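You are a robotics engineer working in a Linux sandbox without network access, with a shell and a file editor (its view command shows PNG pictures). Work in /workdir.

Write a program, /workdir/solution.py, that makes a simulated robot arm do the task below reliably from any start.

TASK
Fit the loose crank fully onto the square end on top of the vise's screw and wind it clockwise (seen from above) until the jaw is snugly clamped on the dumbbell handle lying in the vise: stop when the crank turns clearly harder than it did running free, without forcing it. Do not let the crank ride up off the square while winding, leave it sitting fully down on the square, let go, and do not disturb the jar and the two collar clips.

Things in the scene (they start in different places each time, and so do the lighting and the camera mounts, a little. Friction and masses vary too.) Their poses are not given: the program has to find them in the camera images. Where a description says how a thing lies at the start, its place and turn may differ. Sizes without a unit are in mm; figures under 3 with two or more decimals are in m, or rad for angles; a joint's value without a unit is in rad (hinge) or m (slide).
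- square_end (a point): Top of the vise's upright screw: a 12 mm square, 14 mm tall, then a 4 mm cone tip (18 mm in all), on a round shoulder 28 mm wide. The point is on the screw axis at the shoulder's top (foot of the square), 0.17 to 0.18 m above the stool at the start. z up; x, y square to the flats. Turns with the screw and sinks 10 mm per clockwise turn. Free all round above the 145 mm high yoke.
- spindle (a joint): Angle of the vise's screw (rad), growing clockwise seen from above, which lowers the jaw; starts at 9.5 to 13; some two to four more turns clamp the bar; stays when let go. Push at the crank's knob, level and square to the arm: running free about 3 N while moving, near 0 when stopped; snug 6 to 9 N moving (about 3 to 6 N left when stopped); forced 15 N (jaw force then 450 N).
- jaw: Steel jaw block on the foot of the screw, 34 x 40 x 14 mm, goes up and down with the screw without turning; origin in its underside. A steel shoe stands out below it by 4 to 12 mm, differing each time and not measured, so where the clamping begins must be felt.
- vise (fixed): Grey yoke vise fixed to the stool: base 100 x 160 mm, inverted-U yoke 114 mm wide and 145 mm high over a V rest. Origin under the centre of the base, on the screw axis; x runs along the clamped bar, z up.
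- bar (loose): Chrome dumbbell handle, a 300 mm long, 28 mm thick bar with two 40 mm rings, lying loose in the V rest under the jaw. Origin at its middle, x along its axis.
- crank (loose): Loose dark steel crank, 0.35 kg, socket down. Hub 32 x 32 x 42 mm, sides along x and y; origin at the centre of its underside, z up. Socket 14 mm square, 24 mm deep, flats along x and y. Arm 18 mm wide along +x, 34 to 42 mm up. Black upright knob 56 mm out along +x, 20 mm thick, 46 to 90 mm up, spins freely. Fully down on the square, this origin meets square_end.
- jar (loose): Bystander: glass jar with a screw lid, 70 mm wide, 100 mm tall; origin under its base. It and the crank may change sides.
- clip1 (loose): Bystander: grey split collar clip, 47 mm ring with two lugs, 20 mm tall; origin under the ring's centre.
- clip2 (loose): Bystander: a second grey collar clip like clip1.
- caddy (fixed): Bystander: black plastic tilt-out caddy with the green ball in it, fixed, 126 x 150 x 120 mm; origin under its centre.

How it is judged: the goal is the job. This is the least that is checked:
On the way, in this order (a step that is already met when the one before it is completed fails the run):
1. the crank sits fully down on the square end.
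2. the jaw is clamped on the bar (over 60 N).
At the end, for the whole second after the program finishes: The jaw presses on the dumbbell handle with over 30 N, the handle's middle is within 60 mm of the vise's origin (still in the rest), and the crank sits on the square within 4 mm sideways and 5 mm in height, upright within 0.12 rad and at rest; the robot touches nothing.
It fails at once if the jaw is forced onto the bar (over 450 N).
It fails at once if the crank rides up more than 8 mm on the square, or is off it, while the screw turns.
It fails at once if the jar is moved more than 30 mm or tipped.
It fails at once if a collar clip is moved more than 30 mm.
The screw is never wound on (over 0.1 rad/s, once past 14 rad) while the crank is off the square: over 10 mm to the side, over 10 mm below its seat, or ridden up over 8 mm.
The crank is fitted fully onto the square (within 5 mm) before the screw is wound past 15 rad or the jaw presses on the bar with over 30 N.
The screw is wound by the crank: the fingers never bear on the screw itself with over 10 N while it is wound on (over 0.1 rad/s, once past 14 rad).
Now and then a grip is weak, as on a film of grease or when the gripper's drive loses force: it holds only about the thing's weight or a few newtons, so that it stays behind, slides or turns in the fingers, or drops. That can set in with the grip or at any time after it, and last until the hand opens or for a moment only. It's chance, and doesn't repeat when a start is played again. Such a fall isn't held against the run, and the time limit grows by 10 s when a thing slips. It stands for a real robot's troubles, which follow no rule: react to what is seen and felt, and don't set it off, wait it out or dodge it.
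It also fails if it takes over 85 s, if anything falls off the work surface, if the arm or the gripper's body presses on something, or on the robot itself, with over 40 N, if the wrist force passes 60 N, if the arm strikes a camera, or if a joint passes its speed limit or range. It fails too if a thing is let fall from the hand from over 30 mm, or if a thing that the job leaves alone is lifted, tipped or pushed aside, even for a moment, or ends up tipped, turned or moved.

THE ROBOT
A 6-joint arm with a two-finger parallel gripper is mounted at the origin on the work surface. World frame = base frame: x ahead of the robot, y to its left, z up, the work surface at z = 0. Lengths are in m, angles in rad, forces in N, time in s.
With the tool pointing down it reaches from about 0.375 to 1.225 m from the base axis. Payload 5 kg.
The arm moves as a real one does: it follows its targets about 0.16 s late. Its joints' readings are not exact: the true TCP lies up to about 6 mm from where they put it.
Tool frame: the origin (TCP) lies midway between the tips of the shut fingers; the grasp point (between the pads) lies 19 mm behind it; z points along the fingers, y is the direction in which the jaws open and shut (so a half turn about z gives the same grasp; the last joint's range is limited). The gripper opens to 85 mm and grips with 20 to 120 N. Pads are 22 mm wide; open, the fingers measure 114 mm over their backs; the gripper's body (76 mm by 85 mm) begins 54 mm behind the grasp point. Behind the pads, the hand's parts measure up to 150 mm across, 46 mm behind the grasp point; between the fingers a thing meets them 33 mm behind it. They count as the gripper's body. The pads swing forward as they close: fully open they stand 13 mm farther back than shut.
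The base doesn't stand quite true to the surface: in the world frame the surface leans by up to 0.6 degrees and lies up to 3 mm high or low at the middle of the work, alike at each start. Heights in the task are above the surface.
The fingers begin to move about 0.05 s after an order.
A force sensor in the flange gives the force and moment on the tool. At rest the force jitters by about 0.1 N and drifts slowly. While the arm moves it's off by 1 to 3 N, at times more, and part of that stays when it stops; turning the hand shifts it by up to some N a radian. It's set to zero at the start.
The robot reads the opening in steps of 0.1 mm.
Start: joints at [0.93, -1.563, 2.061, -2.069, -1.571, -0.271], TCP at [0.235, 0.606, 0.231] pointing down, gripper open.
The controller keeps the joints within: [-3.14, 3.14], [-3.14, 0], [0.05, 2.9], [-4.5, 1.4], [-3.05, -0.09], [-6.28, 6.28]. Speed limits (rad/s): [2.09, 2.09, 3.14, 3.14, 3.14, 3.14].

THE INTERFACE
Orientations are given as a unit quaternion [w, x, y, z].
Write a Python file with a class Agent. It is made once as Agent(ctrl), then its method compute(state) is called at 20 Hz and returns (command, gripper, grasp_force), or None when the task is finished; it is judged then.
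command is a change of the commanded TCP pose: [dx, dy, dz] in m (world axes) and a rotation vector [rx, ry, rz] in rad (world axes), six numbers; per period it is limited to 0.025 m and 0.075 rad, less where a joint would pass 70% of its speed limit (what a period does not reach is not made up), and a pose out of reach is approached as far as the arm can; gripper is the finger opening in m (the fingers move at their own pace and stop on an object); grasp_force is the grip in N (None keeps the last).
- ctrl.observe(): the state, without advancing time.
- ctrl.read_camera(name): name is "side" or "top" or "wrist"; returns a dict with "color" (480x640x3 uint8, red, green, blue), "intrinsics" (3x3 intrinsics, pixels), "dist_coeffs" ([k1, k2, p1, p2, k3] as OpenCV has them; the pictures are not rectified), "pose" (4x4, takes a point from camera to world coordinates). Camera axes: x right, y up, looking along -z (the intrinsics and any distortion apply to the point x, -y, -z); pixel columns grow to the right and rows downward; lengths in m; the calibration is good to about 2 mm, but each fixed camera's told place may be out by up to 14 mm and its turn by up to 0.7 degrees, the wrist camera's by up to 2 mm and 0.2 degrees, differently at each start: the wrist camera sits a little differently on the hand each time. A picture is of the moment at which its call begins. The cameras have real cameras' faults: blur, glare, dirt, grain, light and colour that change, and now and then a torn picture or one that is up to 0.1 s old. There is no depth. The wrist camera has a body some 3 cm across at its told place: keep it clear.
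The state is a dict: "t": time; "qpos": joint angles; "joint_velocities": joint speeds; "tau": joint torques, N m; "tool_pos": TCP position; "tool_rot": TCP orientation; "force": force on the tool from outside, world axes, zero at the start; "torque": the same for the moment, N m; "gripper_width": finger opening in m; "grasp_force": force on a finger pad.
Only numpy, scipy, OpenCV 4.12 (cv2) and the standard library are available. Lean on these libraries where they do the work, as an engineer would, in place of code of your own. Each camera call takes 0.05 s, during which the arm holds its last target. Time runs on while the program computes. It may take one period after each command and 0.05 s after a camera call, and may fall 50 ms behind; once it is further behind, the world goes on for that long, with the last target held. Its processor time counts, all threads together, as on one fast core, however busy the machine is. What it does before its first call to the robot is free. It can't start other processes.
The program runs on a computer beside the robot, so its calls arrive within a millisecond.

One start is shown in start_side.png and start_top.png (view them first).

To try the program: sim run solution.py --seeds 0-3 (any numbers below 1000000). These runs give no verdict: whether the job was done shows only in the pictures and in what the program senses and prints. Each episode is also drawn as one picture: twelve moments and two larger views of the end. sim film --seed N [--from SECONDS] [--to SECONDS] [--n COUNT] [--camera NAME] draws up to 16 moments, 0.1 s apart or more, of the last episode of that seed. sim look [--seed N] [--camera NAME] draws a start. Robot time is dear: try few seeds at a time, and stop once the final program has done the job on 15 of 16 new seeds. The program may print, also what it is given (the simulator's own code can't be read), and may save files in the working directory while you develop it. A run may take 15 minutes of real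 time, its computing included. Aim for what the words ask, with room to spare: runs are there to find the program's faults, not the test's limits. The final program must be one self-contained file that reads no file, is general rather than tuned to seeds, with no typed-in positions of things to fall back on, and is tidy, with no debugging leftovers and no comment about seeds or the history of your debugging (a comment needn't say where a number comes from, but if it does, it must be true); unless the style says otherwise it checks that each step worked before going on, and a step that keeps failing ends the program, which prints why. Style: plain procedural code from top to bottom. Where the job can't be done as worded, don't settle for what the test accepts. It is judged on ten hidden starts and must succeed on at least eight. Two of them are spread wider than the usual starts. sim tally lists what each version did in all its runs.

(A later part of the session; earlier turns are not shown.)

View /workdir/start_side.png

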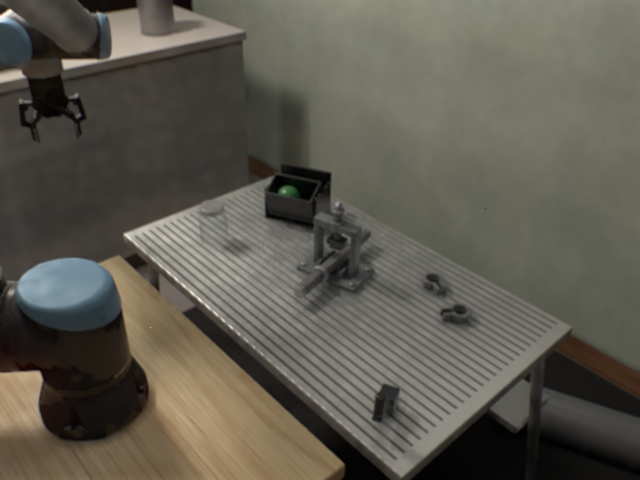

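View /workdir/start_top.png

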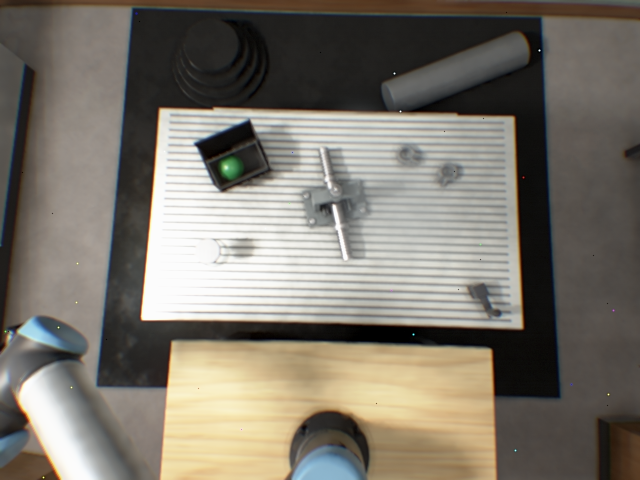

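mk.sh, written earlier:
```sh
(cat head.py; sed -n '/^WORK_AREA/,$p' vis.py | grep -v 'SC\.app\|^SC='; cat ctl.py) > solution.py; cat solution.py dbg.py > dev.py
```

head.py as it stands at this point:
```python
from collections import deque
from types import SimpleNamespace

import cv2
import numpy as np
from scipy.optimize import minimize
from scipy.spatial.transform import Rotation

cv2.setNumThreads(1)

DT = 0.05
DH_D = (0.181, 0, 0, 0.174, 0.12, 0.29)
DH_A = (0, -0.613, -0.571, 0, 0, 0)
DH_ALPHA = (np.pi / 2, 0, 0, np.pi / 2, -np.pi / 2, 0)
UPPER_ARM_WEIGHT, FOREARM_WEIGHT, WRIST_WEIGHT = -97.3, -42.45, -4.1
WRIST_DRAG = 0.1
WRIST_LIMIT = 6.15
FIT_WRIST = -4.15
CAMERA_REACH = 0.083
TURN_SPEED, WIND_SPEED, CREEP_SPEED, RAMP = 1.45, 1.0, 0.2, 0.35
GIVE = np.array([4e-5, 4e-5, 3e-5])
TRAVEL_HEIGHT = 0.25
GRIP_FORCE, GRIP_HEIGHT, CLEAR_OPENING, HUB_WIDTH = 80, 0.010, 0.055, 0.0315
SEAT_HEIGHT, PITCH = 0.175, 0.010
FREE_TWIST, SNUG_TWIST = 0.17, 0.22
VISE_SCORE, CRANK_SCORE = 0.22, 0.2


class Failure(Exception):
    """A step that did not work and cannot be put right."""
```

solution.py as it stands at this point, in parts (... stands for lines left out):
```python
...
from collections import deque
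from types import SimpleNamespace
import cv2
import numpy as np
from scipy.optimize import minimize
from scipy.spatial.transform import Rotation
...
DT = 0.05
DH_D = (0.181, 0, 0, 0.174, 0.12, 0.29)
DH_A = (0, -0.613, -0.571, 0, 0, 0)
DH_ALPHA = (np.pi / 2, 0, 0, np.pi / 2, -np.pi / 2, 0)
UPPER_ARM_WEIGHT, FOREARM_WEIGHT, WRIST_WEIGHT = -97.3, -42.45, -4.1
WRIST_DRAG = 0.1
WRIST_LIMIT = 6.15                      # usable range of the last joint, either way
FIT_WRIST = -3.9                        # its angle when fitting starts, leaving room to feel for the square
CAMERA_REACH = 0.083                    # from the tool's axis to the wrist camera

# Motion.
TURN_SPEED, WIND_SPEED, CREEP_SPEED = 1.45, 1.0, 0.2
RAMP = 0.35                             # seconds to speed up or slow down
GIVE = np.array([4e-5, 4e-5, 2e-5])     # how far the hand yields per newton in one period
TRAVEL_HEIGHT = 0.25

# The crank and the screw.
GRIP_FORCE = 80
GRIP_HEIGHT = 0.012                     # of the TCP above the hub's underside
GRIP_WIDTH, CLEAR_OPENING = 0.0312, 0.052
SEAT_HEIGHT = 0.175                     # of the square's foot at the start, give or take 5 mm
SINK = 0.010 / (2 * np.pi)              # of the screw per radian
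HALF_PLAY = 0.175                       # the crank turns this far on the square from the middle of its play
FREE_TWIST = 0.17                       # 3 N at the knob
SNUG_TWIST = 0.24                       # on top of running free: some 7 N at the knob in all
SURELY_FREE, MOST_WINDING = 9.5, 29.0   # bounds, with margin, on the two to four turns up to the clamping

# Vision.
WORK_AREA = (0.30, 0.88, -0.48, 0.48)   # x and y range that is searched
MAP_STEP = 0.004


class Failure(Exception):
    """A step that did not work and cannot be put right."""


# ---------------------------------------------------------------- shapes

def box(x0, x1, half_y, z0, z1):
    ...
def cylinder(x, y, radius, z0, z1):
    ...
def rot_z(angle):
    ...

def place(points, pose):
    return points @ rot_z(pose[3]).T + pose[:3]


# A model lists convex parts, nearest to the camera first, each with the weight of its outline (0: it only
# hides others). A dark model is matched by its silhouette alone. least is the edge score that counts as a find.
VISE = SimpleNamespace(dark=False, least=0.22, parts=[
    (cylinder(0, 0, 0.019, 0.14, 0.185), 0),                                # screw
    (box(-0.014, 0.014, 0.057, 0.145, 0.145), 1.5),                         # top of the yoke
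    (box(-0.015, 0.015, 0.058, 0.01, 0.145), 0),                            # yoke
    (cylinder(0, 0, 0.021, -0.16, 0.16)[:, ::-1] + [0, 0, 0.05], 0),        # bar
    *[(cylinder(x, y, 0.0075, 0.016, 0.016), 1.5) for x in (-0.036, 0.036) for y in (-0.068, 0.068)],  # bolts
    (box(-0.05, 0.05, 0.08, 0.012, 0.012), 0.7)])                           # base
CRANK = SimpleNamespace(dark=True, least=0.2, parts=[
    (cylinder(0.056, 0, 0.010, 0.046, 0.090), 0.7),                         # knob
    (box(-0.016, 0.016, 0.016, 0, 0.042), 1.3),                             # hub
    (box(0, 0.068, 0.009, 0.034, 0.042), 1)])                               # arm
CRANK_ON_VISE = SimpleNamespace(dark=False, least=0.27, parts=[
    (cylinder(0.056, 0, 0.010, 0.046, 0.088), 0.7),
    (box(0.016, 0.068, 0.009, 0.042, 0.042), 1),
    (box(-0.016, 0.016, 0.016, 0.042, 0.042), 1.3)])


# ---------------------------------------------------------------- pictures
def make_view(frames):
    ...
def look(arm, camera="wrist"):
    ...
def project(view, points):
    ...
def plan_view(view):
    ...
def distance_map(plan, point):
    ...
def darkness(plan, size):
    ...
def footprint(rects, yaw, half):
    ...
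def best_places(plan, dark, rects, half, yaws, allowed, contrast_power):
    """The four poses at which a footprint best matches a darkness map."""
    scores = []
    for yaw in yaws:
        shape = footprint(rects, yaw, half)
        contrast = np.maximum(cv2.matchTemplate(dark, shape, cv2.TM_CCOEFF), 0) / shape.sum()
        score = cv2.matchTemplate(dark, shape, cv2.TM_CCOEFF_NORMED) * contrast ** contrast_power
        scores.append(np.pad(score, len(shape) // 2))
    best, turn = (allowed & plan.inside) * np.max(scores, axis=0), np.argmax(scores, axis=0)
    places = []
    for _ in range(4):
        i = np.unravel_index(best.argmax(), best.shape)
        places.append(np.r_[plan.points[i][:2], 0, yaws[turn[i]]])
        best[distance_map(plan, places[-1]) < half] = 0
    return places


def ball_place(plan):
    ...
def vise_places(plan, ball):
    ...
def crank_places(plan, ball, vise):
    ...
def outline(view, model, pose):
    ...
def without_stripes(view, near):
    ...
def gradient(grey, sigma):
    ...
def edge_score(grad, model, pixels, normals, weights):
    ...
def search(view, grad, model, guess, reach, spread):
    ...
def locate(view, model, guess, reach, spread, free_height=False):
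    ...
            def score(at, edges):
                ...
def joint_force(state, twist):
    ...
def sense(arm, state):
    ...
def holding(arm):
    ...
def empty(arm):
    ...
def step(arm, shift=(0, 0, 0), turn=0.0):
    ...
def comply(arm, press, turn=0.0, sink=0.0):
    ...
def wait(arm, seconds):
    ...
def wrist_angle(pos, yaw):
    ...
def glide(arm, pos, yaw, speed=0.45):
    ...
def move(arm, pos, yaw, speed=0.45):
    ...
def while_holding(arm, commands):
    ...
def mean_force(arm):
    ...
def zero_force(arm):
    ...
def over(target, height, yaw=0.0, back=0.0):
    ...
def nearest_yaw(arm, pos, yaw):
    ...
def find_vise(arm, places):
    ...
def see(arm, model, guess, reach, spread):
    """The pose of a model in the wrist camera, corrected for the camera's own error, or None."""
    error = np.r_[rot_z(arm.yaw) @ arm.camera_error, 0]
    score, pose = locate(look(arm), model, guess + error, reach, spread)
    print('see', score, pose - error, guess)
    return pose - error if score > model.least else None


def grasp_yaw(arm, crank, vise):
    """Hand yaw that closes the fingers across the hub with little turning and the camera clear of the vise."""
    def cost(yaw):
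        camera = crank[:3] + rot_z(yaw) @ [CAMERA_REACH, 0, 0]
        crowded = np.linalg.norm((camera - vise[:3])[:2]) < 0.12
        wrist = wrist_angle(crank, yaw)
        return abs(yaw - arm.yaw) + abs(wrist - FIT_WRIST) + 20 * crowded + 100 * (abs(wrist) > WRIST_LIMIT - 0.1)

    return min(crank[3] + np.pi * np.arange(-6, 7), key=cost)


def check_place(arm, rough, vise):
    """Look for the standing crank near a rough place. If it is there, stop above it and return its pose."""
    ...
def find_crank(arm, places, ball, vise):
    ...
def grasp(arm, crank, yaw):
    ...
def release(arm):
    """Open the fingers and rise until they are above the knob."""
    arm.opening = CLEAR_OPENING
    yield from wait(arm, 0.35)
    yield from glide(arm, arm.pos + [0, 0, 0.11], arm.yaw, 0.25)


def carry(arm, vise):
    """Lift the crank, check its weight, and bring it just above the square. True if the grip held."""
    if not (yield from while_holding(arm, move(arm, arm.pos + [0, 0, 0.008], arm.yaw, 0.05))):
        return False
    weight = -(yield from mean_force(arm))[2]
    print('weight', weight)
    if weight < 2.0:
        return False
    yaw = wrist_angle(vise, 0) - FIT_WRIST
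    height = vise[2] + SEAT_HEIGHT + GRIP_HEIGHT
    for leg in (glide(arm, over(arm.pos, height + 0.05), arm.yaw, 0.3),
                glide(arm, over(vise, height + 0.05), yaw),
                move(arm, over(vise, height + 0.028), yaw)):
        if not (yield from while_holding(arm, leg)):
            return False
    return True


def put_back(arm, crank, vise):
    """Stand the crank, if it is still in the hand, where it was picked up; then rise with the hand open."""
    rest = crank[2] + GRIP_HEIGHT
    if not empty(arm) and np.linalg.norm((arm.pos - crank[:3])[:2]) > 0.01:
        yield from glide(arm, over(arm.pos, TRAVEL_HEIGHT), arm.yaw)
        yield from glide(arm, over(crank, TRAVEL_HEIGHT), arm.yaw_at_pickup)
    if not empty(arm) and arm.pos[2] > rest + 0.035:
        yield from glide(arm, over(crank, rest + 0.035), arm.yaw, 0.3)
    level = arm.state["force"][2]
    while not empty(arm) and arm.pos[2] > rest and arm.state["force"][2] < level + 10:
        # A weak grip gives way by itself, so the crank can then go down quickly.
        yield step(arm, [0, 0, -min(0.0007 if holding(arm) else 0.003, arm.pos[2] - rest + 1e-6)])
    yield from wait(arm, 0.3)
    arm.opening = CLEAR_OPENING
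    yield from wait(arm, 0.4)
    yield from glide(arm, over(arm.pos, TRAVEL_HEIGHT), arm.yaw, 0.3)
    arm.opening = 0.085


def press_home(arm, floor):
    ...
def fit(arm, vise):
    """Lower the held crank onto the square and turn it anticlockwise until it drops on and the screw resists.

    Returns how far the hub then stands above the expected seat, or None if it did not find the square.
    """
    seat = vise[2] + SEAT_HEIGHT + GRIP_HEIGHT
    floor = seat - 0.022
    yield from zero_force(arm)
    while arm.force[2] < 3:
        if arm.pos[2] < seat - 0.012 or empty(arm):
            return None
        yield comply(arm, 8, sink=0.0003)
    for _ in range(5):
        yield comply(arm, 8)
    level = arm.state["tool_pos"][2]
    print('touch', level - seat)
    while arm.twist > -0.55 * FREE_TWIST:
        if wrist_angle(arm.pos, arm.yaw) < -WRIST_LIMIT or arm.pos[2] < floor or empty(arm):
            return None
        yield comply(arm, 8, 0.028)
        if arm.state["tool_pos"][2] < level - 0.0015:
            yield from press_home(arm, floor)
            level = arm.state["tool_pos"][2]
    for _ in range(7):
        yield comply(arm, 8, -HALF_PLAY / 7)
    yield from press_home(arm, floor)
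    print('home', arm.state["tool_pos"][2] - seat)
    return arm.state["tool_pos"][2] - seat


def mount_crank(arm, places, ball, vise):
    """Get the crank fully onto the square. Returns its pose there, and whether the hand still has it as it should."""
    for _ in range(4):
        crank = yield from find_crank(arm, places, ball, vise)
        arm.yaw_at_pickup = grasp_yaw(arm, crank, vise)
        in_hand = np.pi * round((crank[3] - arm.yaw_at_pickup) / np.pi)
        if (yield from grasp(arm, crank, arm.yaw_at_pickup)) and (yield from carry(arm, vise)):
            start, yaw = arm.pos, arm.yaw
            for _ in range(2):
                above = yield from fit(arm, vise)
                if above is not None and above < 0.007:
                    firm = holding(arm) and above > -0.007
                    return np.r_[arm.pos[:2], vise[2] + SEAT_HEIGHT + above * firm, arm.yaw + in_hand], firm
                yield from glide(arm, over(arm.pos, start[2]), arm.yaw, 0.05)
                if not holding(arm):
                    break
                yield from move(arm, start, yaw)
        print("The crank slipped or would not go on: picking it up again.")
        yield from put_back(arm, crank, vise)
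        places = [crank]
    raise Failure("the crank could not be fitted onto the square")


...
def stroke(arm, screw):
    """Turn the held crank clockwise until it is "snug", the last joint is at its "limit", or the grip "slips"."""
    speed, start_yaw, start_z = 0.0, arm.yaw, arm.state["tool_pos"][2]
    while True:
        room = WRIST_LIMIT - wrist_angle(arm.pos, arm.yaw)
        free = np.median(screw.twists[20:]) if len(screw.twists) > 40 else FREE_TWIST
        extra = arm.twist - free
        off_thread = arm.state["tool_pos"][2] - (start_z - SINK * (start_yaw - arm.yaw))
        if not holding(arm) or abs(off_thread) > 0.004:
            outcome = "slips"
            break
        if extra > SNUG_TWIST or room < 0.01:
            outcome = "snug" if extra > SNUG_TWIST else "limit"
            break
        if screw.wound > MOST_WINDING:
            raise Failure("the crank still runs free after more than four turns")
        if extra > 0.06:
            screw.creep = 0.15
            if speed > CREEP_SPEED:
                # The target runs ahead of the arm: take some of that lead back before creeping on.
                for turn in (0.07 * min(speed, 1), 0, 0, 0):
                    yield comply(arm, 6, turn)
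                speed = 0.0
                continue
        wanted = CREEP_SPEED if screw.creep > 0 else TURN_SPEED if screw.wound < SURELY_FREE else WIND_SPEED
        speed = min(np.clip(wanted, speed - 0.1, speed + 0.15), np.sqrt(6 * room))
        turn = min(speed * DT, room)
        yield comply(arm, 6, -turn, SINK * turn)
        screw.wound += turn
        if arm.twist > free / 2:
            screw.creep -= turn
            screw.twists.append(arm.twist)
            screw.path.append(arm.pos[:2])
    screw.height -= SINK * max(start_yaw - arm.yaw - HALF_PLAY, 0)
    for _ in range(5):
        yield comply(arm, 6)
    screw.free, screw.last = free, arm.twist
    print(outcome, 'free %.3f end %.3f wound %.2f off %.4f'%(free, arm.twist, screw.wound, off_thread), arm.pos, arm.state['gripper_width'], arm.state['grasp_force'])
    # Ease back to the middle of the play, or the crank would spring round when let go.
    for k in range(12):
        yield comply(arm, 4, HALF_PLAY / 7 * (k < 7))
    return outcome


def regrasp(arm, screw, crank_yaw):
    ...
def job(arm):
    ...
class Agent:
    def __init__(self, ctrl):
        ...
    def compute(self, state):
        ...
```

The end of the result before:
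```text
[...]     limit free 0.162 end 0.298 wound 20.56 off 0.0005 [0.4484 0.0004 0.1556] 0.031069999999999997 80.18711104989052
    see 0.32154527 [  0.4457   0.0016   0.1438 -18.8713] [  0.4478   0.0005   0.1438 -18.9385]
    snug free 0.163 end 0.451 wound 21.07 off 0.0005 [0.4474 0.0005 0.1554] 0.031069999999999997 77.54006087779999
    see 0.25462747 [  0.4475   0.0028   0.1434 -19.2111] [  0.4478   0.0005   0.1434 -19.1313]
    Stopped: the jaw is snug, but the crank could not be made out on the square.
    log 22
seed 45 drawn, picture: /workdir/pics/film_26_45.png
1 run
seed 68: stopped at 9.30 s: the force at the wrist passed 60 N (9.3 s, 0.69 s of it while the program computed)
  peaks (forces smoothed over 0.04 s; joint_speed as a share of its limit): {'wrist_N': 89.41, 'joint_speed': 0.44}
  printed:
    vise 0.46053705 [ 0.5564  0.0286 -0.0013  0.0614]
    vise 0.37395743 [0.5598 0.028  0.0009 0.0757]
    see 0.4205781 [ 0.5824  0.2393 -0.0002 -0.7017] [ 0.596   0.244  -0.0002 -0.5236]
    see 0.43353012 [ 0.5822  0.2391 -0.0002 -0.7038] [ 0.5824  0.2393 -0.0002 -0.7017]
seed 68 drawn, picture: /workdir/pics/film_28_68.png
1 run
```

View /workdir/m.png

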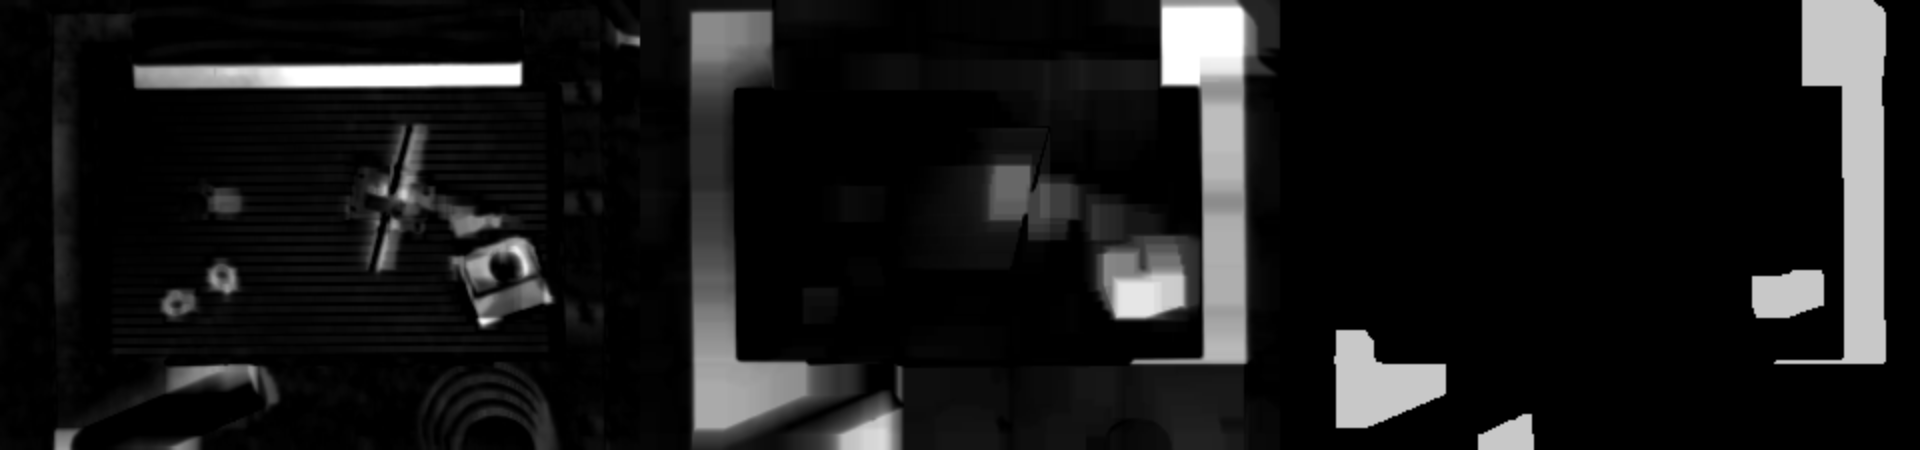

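```bash
cd /workdir; sim film --seed 68 --from 8.6 --to 9.3 --n 4 --camera wrist; sim film --seed 19 --from 15.0 --to 15.7 --n 4 --camera wrist
```

View /workdir/pics/film_28_68.png

View /workdir/pics/film_27_19.png

```text
picture: /workdir/pics/part_0_68.png
picture: /workdir/pics/part_1_19.png
```

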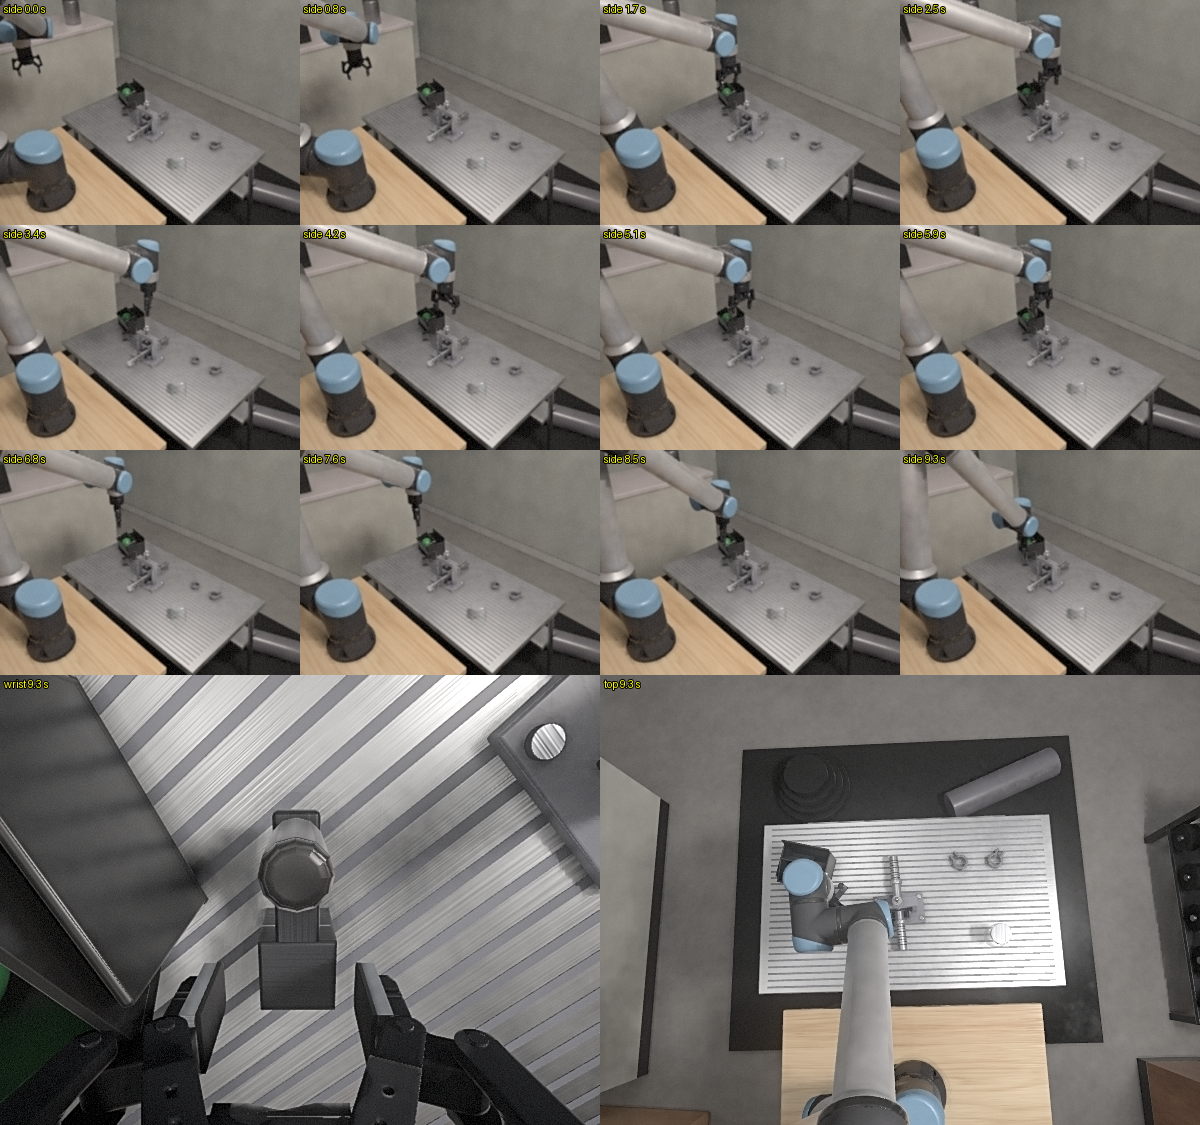

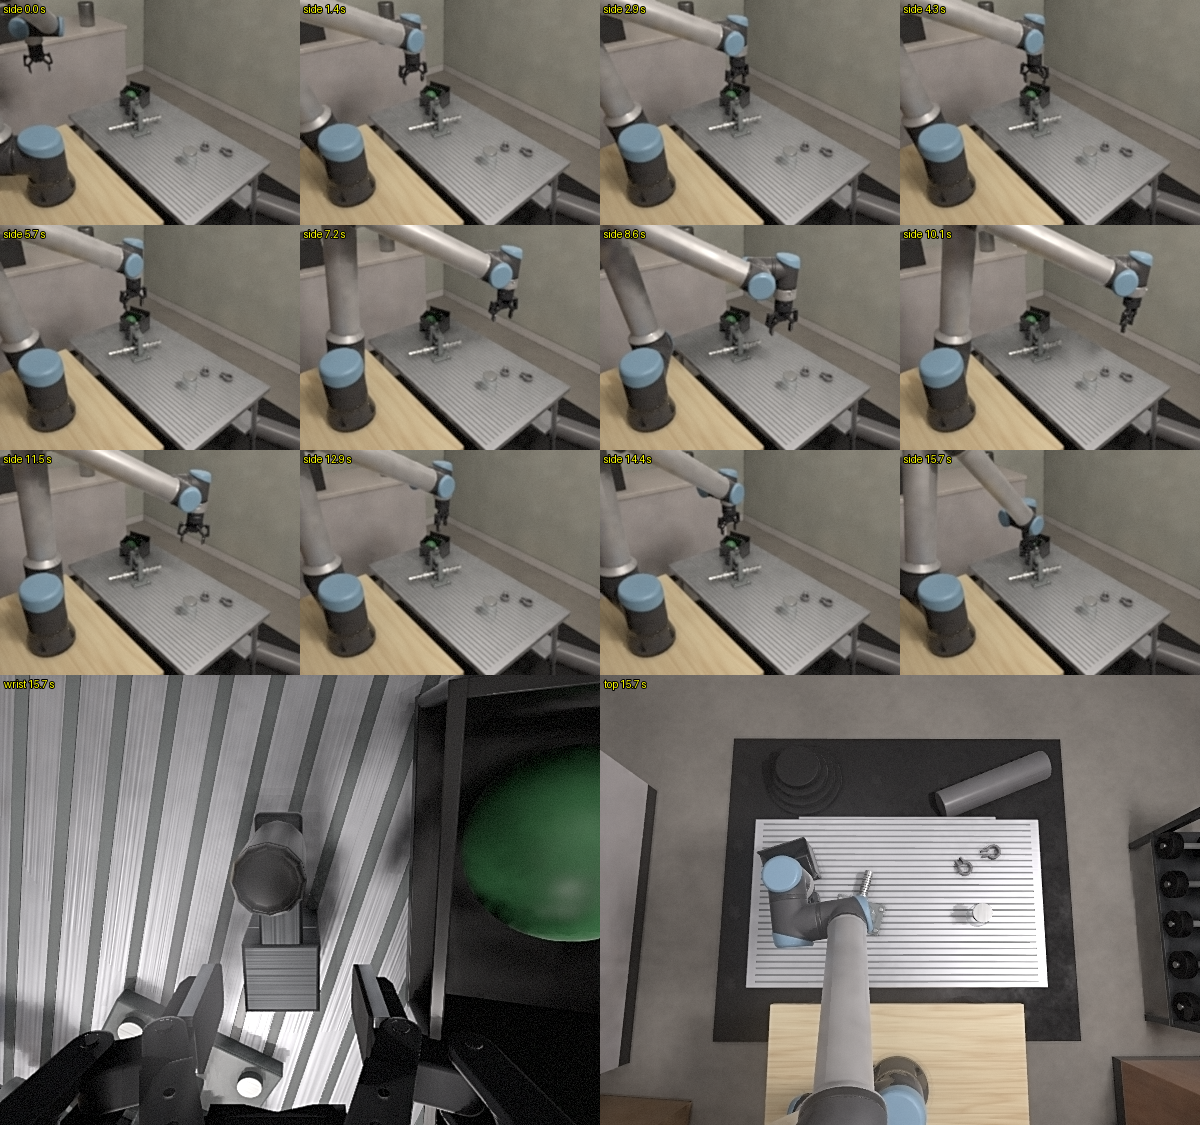

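```bash
cd /workdir; python3 - <<'E'
s=open('solution.py').read()
s=s.replace("least=0.27","least=0.22").replace("FIT_WRIST = -3.9 ","FIT_WRIST = -4.1 ")
s=s.replace("CAMERA_REACH = 0.083                    # from the tool's axis to the wrist camera\n","CAMERA_REACH = 0.083                    # from the tool's axis to the wrist camera\nHAND_REACH = 0.07                       # from the tool's axis to the backs of the half-open knuckles\n")
s=s.replace("SEAT_HEIGHT = 0.175 ","KNOB_GRIP = np.array([0.056, 0, 0.06])  # TCP in the crank's frame when the knob is held\nSEAT_HEIGHT = 0.175 ")
s=s.replace("MAP_STEP = 0.004\n","MAP_STEP = 0.004\nCADDY_RADIUS = 0.135                    # about the green ball, with room for the top camera's error\n")
s=s.replace('''def grasp_yaw(arm, crank, vise):
    """Hand yaw that closes the fingers across the hub with little turning and the camera clear of the vise."""
    def cost(yaw):
        camera = crank[:3] + rot_z(yaw) @ [CAMERA_REACH, 0, 0]
        crowded = np.linalg.norm((camera - vise[:3])[:2]) < 0.12
        wrist = wrist_angle(crank, yaw)
        return abs(yaw - arm.yaw) + abs(wrist - FIT_WRIST) + 20 * crowded + 100 * (abs(wrist) > WRIST_LIMIT - 0.1)
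''','''def from_vise(points, vise, half_x, half_y):
    """Least level distance from points to the bar or to a rectangle about the screw."""
    local = np.abs((points - vise[:3]) @ rot_z(vise[3]))[:, :2]
    return min(np.linalg.norm(np.maximum(local - half, 0), axis=1).min() for half in ([half_x, half_y], [0.18, 0.005]))


def hand_room(pos, yaw, ball, vise):
    """Level distance from the knuckles of a lowered hand to the caddy, the yoke and the bar."""
    points = place(np.outer(np.linspace(-1, 1, 5), [0, HAND_REACH, 0]), np.r_[pos[:3], yaw])
    return min(np.linalg.norm((points - ball)[:, :2], axis=1).min() - CADDY_RADIUS, from_vise(points, vise, 0.016, 0.06))


def yaw_barred(pos, yaw, vise):
    """Whether a low hand at this yaw has its camera too near the vise, or its last joint out of range."""
    camera = pos[:3] + rot_z(yaw) @ [CAMERA_REACH, 0, 0]
    return np.linalg.norm((camera - vise[:3])[:2]) < 0.12 or abs(wrist_angle(pos, yaw)) > WRIST_LIMIT - 0.1


def grasp_yaw(arm, crank, vise):
    """Hand yaw that closes the fingers across the hub, with the least turning before and after."""
    def cost(yaw):
        return abs(yaw - arm.yaw) + abs(wrist_angle(crank, yaw) - FIT_WRIST) + 100 * yaw_barred(crank, yaw, vise)
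''')
s=s.replace('''def carry(arm, vise):''','''def free_shift(crank, ball, vise):
    """The shortest straight shift of the crank that gives the hand room at its hub, or else the roomiest."""
    x0, x1, y0, y1 = WORK_AREA
    body = place(np.outer([-0.016, 0.02, 0.06], [1, 0, 0]), crank)
    best, most = np.zeros(3), -1.0
    for distance in np.arange(0.02, 0.13, 0.02):
        for angle in np.arange(24) * np.pi / 12:
            shift = rot_z(angle) @ [distance, 0, 0]
            x, y, _ = crank[:3] + shift
            swept = np.vstack([body + share * shift for share in (0.25, 0.5, 0.75, 1)])
            fits = (x0 + 0.08 < x < x1 - 0.08 and y0 + 0.06 < y < y1 - 0.06 and shift @ (crank[:3] - ball) > 0
                    and from_vise(swept, vise, 0.05, 0.08) > min(0.035, from_vise(body, vise, 0.05, 0.08)))
            room = hand_room(crank[:3] + shift, crank[3], ball, vise)
            if fits and room > most:
                best, most = shift, room
        if most > 0.02:
            break
    return best


def shift_by_knob(arm, crank, shift, ball, vise):
    """Move a hemmed-in crank along just above the stool by its knob, which the hand can take from higher up."""
    knob = place(KNOB_GRIP, crank)
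    yaw = max(arm.yaw + np.linspace(-np.pi, np.pi, 33),
              key=lambda y: hand_room(knob, y, ball, vise) - 0.005 * abs(y - arm.yaw) - yaw_barred(knob, y, vise))
    arm.opening = 0.04
    yield from glide(arm, over(knob, 0.21), arm.yaw)
    yield from glide(arm, over(knob, 0.21), yaw)
    yield from move(arm, knob, yaw, 0.25)
    arm.opening = 0
    yield from wait(arm, 0.35)
    for pos in (knob + [0, 0, 0.005], knob + shift + [0, 0, 0.005]):
        if arm.state["grasp_force"] > 0.75 * GRIP_FORCE:
            yield from glide(arm, pos, yaw, 0.1)
    yield from glide(arm, over(arm.pos, knob[2] + 0.001), yaw, 0.02)
    yield from wait(arm, 0.2)
    moved = crank + np.r_[(arm.pos - knob)[:2], 0, 0]
    arm.opening = 0.04
    yield from wait(arm, 0.25)
    yield from glide(arm, over(arm.pos, TRAVEL_HEIGHT), yaw)
    arm.opening = 0.085
    return moved


def carry(arm, vise):''')
s=s.replace('''    for _ in range(4):
        crank = yield from find_crank(arm, places, ball, vise)
        arm.yaw_at_pickup = grasp_yaw(arm, crank, vise)
        in_hand = np.pi * round((crank[3] - arm.yaw_at_pickup) / np.pi)
        if (yield from grasp(arm, crank, arm.yaw_at_pickup)) and''','''    for _ in range(5):
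        crank = yield from find_crank(arm, places, ball, vise)
        print('room', hand_room(crank, crank[3], ball, vise), ball)
        if hand_room(crank, crank[3], ball, vise) < 0.005:
            shift = free_shift(crank, ball, vise)
            if not shift.any():
                raise Failure("there is no room to get at the crank")
            places = [(yield from shift_by_knob(arm, crank, shift, ball, vise))]
            continue
        pickup_yaw = grasp_yaw(arm, crank, vise)
        in_hand = np.pi * round((crank[3] - pickup_yaw) / np.pi)
        if (yield from grasp(arm, crank, pickup_yaw)) and''')
s=s.replace("put_back(arm, crank, vise)","put_back(arm, crank, pickup_yaw)").replace("def put_back(arm, crank, pickup_yaw)","def put_back(arm, crank, yaw)").replace("arm.yaw_at_pickup","yaw")
open('solution.py','w').write(s)
import pickle
L,F=pickle.load(open('d/r21.pkl','rb'))
t0=[l['t'] for l in L if l['op']==0][0]
for l in L:
    if t0<l['t']<t0+1.8: print('%.2f z %.4f w %.4f gf %.1f'%(l['t'],l['tool_pos'][2],l['gripper_width'],l['grasp_force']),l['force'][2].round(1),l['tag'])
E
sh mk.sh;  for s in 19 68 21 25; do sim run dev.py --seeds $s > o_$s.txt & done; wait; cat o_*.txt; rm o_*
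```

```text
11.39 z 0.0111 w 0.0520 gf 0.0 0.6 mount_crank/grasp/wait
11.44 z 0.0111 w 0.0461 gf 0.0 0.4 mount_crank/grasp/wait
11.49 z 0.0111 w 0.0387 gf 0.0 0.4 mount_crank/grasp/wait
11.54 z 0.0111 w 0.0315 gf 34.7 36.8 mount_crank/grasp/wait
11.59 z 0.0113 w 0.0309 gf 79.8 4.7 mount_crank/grasp/wait
11.64 z 0.0113 w 0.0309 gf 80.0 5.0 mount_crank/grasp/wait
11.69 z 0.0113 w 0.0309 gf 80.0 5.1 mount_crank/grasp/wait
11.74 z 0.0113 w 0.0309 gf 80.3 4.1 mount_crank/grasp/wait
11.79 z 0.0113 w 0.0309 gf 80.3 4.2 mount_crank/carry/while_holding
11.84 z 0.0113 w 0.0312 gf 66.8 0.1 mount_crank/carry/while_holding
11.89 z 0.0113 w 0.0313 gf 48.4 1.0 mount_crank/put_back
11.94 z 0.0113 w 0.0315 gf 46.1 -2.1 mount_crank/put_back/wait
11.99 z 0.0113 w 0.0315 gf 45.6 -1.4 mount_crank/put_back/wait
12.04 z 0.0113 w 0.0315 gf 45.4 2.9 mount_crank/put_back/wait
12.09 z 0.0113 w 0.0315 gf 45.5 3.8 mount_crank/put_back/wait
12.14 z 0.0112 w 0.0315 gf 45.6 4.4 mount_crank/put_back/wait
12.19 z 0.0112 w 0.0315 gf 45.6 4.4 mount_crank/put_back/wait
12.24 z 0.0112 w 0.0315 gf 45.6 4.6 mount_crank/put_back/wait
12.29 z 0.0112 w 0.0315 gf 45.6 4.6 mount_crank/put_back/wait
12.34 z 0.0111 w 0.0373 gf 0.0 0.2 mount_crank/put_back/wait
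12.39 z 0.0111 w 0.0447 gf 0.0 0.3 mount_crank/put_back/wait
12.44 z 0.0111 w 0.0512 gf 0.0 0.3 mount_crank/put_back/wait
12.49 z 0.0111 w 0.0520 gf 0.0 0.4 mount_crank/put_back/wait
12.54 z 0.0111 w 0.0520 gf 0.0 -0.1 mount_crank/put_back/wait
12.59 z 0.0111 w 0.0520 gf 0.0 0.1 mount_crank/put_back/wait
12.64 z 0.0111 w 0.0520 gf 0.0 0.1 mount_crank/put_back/glide
12.69 z 0.0111 w 0.0520 gf 0.0 0.0 mount_crank/put_back/glide
12.74 z 0.0113 w 0.0520 gf 0.0 -0.4 mount_crank/put_back/glide
12.79 z 0.0126 w 0.0520 gf 0.0 -0.2 mount_crank/put_back/glide
12.84 z 0.0152 w 0.0520 gf 0.0 -1.2 mount_crank/put_back/glide
12.89 z 0.0197 w 0.0520 gf 0.0 -1.8 mount_crank/put_back/glide
12.94 z 0.0261 w 0.0520 gf 0.0 -1.6 mount_crank/put_back/glide
12.99 z 0.0346 w 0.0520 gf 0.0 -1.9 mount_crank/put_back/glide
13.04 z 0.0452 w 0.0520 gf 0.0 -1.7 mount_crank/put_back/glide
13.09 z 0.0576 w 0.0520 gf 0.0 -0.9 mount_crank/put_back/glide
seed 19: ran (76.68 s, 2.18 s of it while the program computed)
  peaks (forces smoothed over 0.04 s; joint_speed as a share of its limit): {'wrist_N': 17.12, 'joint_speed': 0.52}
  printed:
    vise 0.40724444 [ 0.5346  0.1263 -0.0031 -0.26  ]
    vise 0.3343674 [ 0.5405  0.1265 -0.0006 -0.2728]
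    see 0.110884 [ 0.7114 -0.203  -0.0018 -3.0962] [ 0.704  -0.18   -0.0018 -1.8326]
    see 0.09215945 [ 0.5228 -0.2123 -0.0018  1.8703] [ 0.54   -0.204  -0.0018  1.309 ]
    see 0.1251568 [ 0.7283 -0.2961 -0.0018  4.7077] [ 0.748  -0.304  -0.0018  1.8326]
    see 0.28050458 [ 0.5873  0.2703 -0.0018  1.8272] [ 0.58    0.284  -0.0018  1.5708]
    see 0.2883167 [ 0.5866  0.2689 -0.0018  1.826 ] [ 0.5873  0.2703 -0.0018  1.8272]
    room -0.053189938787576885 [0.668 0.368 0.035]
    see 0.41954565 [ 0.5044  0.3009 -0.0018  2.7238] [ 0.467   0.2696 -0.0018  1.8266]
    see 0.39765754 [ 0.5038  0.2998 -0.0018  2.7156] [ 0.5044  0.3009 -0.0018  2.7238]
    room 0.0002996594162820998 [0.668 0.368 0.035]
    see 0.42992112 [ 0.4851  0.3059 -0.0018  2.814 ] [ 0.4841  0.3004 -0.0018  2.7197]
    see 0.4212625 [ 0.4852  0.305  -0.0018  2.8124] [ 0.4851  0.3059 -0.0018  2.814 ]
    room 0.025285764370412245 [0.668 0.368 0.035]
    weight 3.5012106107379455
    touch -0.0027590011177021645
    home -0.0025613787106197605
    limit free 0.161 end 0.151 wound 10.56 off 0.0008 [0.5357 0.1267 0.1663] 0.031069999999999997 80.12665404123254
    see 0.5206055 [ 0.5394  0.1277  0.1541 -6.0596] [ 0.5364  0.1263  0.1541 -6.0627]
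    snug free 0.159 end 0.421 wound 16.64 off 0.0004 [0.536  0.1264 0.1565] 0.031069999999999997 80.33354663700116
    see 0.44878995 [  0.5391   0.1271   0.1448 -11.8726] [  0.5363   0.1264   0.1448 -11.8996]
    Clamped after 2.6 turns: 0.42 N m against 0.16 running free.
    log 25
seed 19 drawn, picture: /workdir/pics/film_33_19.png
1 run
seed 21: ran (24.61 s, 2.76 s of it while the program computed)
  peaks (forces smoothed over 0.04 s; joint_speed as a share of its limit): {'wrist_N': 1.88, 'joint_speed': 0.5}
  printed:
    vise 0.3523755 [ 0.4977  0.0448 -0.0002 -0.2575]
    vise 0.4061548 [ 0.5001  0.0438 -0.0012 -0.2564]
    see 0.18938106 [ 0.5155  0.2574 -0.0007 -5.266 ] [ 0.56    0.292  -0.0007 -2.618 ]
    see 0.14050898 [ 0.7612 -0.1966 -0.0007 -3.3084] [ 0.724  -0.176  -0.0007 -0.2618]
    see 0.08733886 [ 0.6605 -0.3283 -0.0007 -2.9486] [ 0.64   -0.312  -0.0007 -0.2618]
    see 0.1742046 [ 0.5199  0.2591 -0.0007  3.5148] [ 0.496   0.252  -0.0007  0.5236]
    scan [(np.float32(0.26047653), array([ 0.5639,  0.2882,  0.    , -2.4652])), (np.float32(0.18691847), array([0.396 , 0.4834, 0.    , 2.863 ])), (np.float32(0.15632169), array([0.5219, 0.2602, 0.    , 0.2347])), (np.float32(0.21163124), array([0.8168, 0.4828, 0.    , 0.3092]))]
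    see 0.17852062 [ 0.5151  0.258  -0.0007 -5.3137] [ 0.5639  0.2882 -0.0007 -2.4652]
    scan [(np.float32(0.22122547), array([0.8168, 0.0423, 0.    , 1.8746])), (np.float32(0.13462855), array([ 0.7298, -0.1925,  0.    , -0.2745])), (np.float32(0.119878106), array([ 0.6805, -0.3496,  0.    ,  3.1965])), (np.float32(0.10858869), array([0.5834, 0.2496, 0.    , 3.4212]))]
    see 0.22340994 [ 0.8833  0.2402 -0.0007  1.5983] [ 0.8168  0.0423 -0.0007  1.8746]
    see 0.09772967 [ 0.8825  0.2349 -0.0007  1.6416] [ 0.8833  0.2402 -0.0007  1.5983]
    Stopped: the crank was not found standing on its hub.
    log 23
seed 21 drawn, picture: /workdir/pics/film_30_21.png
1 run
seed 25: ran (66.68 s, 1.02 s of it while the program computed)
  peaks (forces smoothed over 0.04 s; joint_speed as a share of its limit): {'wrist_N': 14.91, 'joint_speed': 0.54}
  printed:
    vise 0.3180548 [ 0.4618 -0.0417 -0.002  -0.1136]
    vise 0.28894377 [ 0.4702 -0.0422  0.0006 -0.0796]
    see 0.32567814 [ 0.6385  0.1773 -0.0007 -2.2517] [ 0.612   0.172  -0.0007 -2.0944]
    see 0.2959501 [ 0.639   0.1769 -0.0007 -2.2644] [ 0.6385  0.1773 -0.0007 -2.2517]
    room -0.07609955096759366 [0.74  0.168 0.035]
    see 0.45668972 [ 0.5522  0.1236 -0.0007 -2.3229] [ 0.5521  0.1271 -0.0007 -2.258 ]
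    see 0.47404808 [ 0.5519  0.1229 -0.0007 -2.3412] [ 0.5522  0.1236 -0.0007 -2.3229]
    room 0.03082330856613147 [0.74  0.168 0.035]
    weight 3.2594994242155053
    touch 0.015592726897029813
    home 0.002250695423151844
    limit free 0.162 end 0.158 wound 11.07 off 0.0007 [ 0.464  -0.0411  0.1712] 0.031069999999999997 80.31606352888048
    see 0.35891202 [ 0.4668 -0.0407  0.1592 -9.6034] [ 0.4649 -0.0418  0.1592 -9.5805]
    snug free 0.159 end 0.417 wound 20.06 off 0.0005 [ 0.4648 -0.0415  0.1571] 0.031069999999999997 80.15044176368974
    see 0.39566562 [  0.4643  -0.0425   0.1453 -18.3355] [  0.4649  -0.0416   0.1453 -18.3434]
    Clamped after 3.2 turns: 0.42 N m against 0.16 running free.
    log 24
seed 25 drawn, picture: /workdir/pics/film_32_25.png
1 run
seed 68: stopped at 85.00 s: out of time (85.0 s, 1.17 s of it while the program computed)
  peaks (forces smoothed over 0.04 s; joint_speed as a share of its limit): {'wrist_N': 13.92, 'joint_speed': 0.5}
  printed:
    vise 0.46053705 [ 0.5564  0.0286 -0.0013  0.0614]
    vise 0.37405854 [0.5598 0.028  0.0007 0.0745]
    see 0.41944048 [ 0.5824  0.2394 -0.0003 -0.7021] [ 0.596   0.244  -0.0003 -0.5236]
    see 0.43385962 [ 0.5822  0.2391 -0.0003 -0.7034] [ 0.5824  0.2394 -0.0003 -0.7021]
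    room -0.03570869174702365 [0.704 0.356 0.035]
    see 0.33453232 [ 0.5508  0.2044 -0.0003 -0.9401] [ 0.5399  0.1968 -0.0003 -0.7028]
    see 0.31227714 [ 0.5488  0.2049 -0.0003 -0.9326] [ 0.5508  0.2044 -0.0003 -0.9401]
    room 0.012119157540676329 [0.704 0.356 0.035]
    The crank slipped or would not go on: picking it up again.
    see 0.3582813 [ 0.5514  0.2044 -0.0003 -0.9512] [ 0.5498  0.2046 -0.0003 -0.9363]
    see 0.31696883 [ 0.5497  0.2051 -0.0003 -0.9395] [ 0.5514  0.2044 -0.0003 -0.9512]
    room 0.011651159748392925 [0.704 0.356 0.035]
    weight 3.0334252572612854
    touch 0.015572420888468497
    home 0.0021027918356940345
    limit free 0.165 end 0.162 wound 10.95 off 0.0008 [0.5556 0.0289 0.1717] 0.031069999999999997 80.094949984923
    see 0.35824528 [ 0.5594  0.0283  0.1596 -9.4357] [ 0.5573  0.0281  0.1596 -9.3832]
    limit free 0.159 end 0.261 wound 20.49 off 0.0005 [0.5572 0.0286 0.1564] 0.031069999999999997 80.24495154619217
    see 0.37994015 [  0.5566   0.0295   0.1447 -18.78  ] [  0.5571   0.0283   0.1447 -18.8003]
    slips free 0.159 end 0.323 wound 20.92 off 0.0003 [0.557  0.0285 0.1556] 0.031849999999999996 19.53341801650822
    see 0.3976316 [  0.5563   0.0292   0.1444 -18.9638] [  0.5571   0.0284   0.1444 -18.97  ]
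    log 26
seed 68 drawn, picture: /workdir/pics/film_31_68.png
1 run
```

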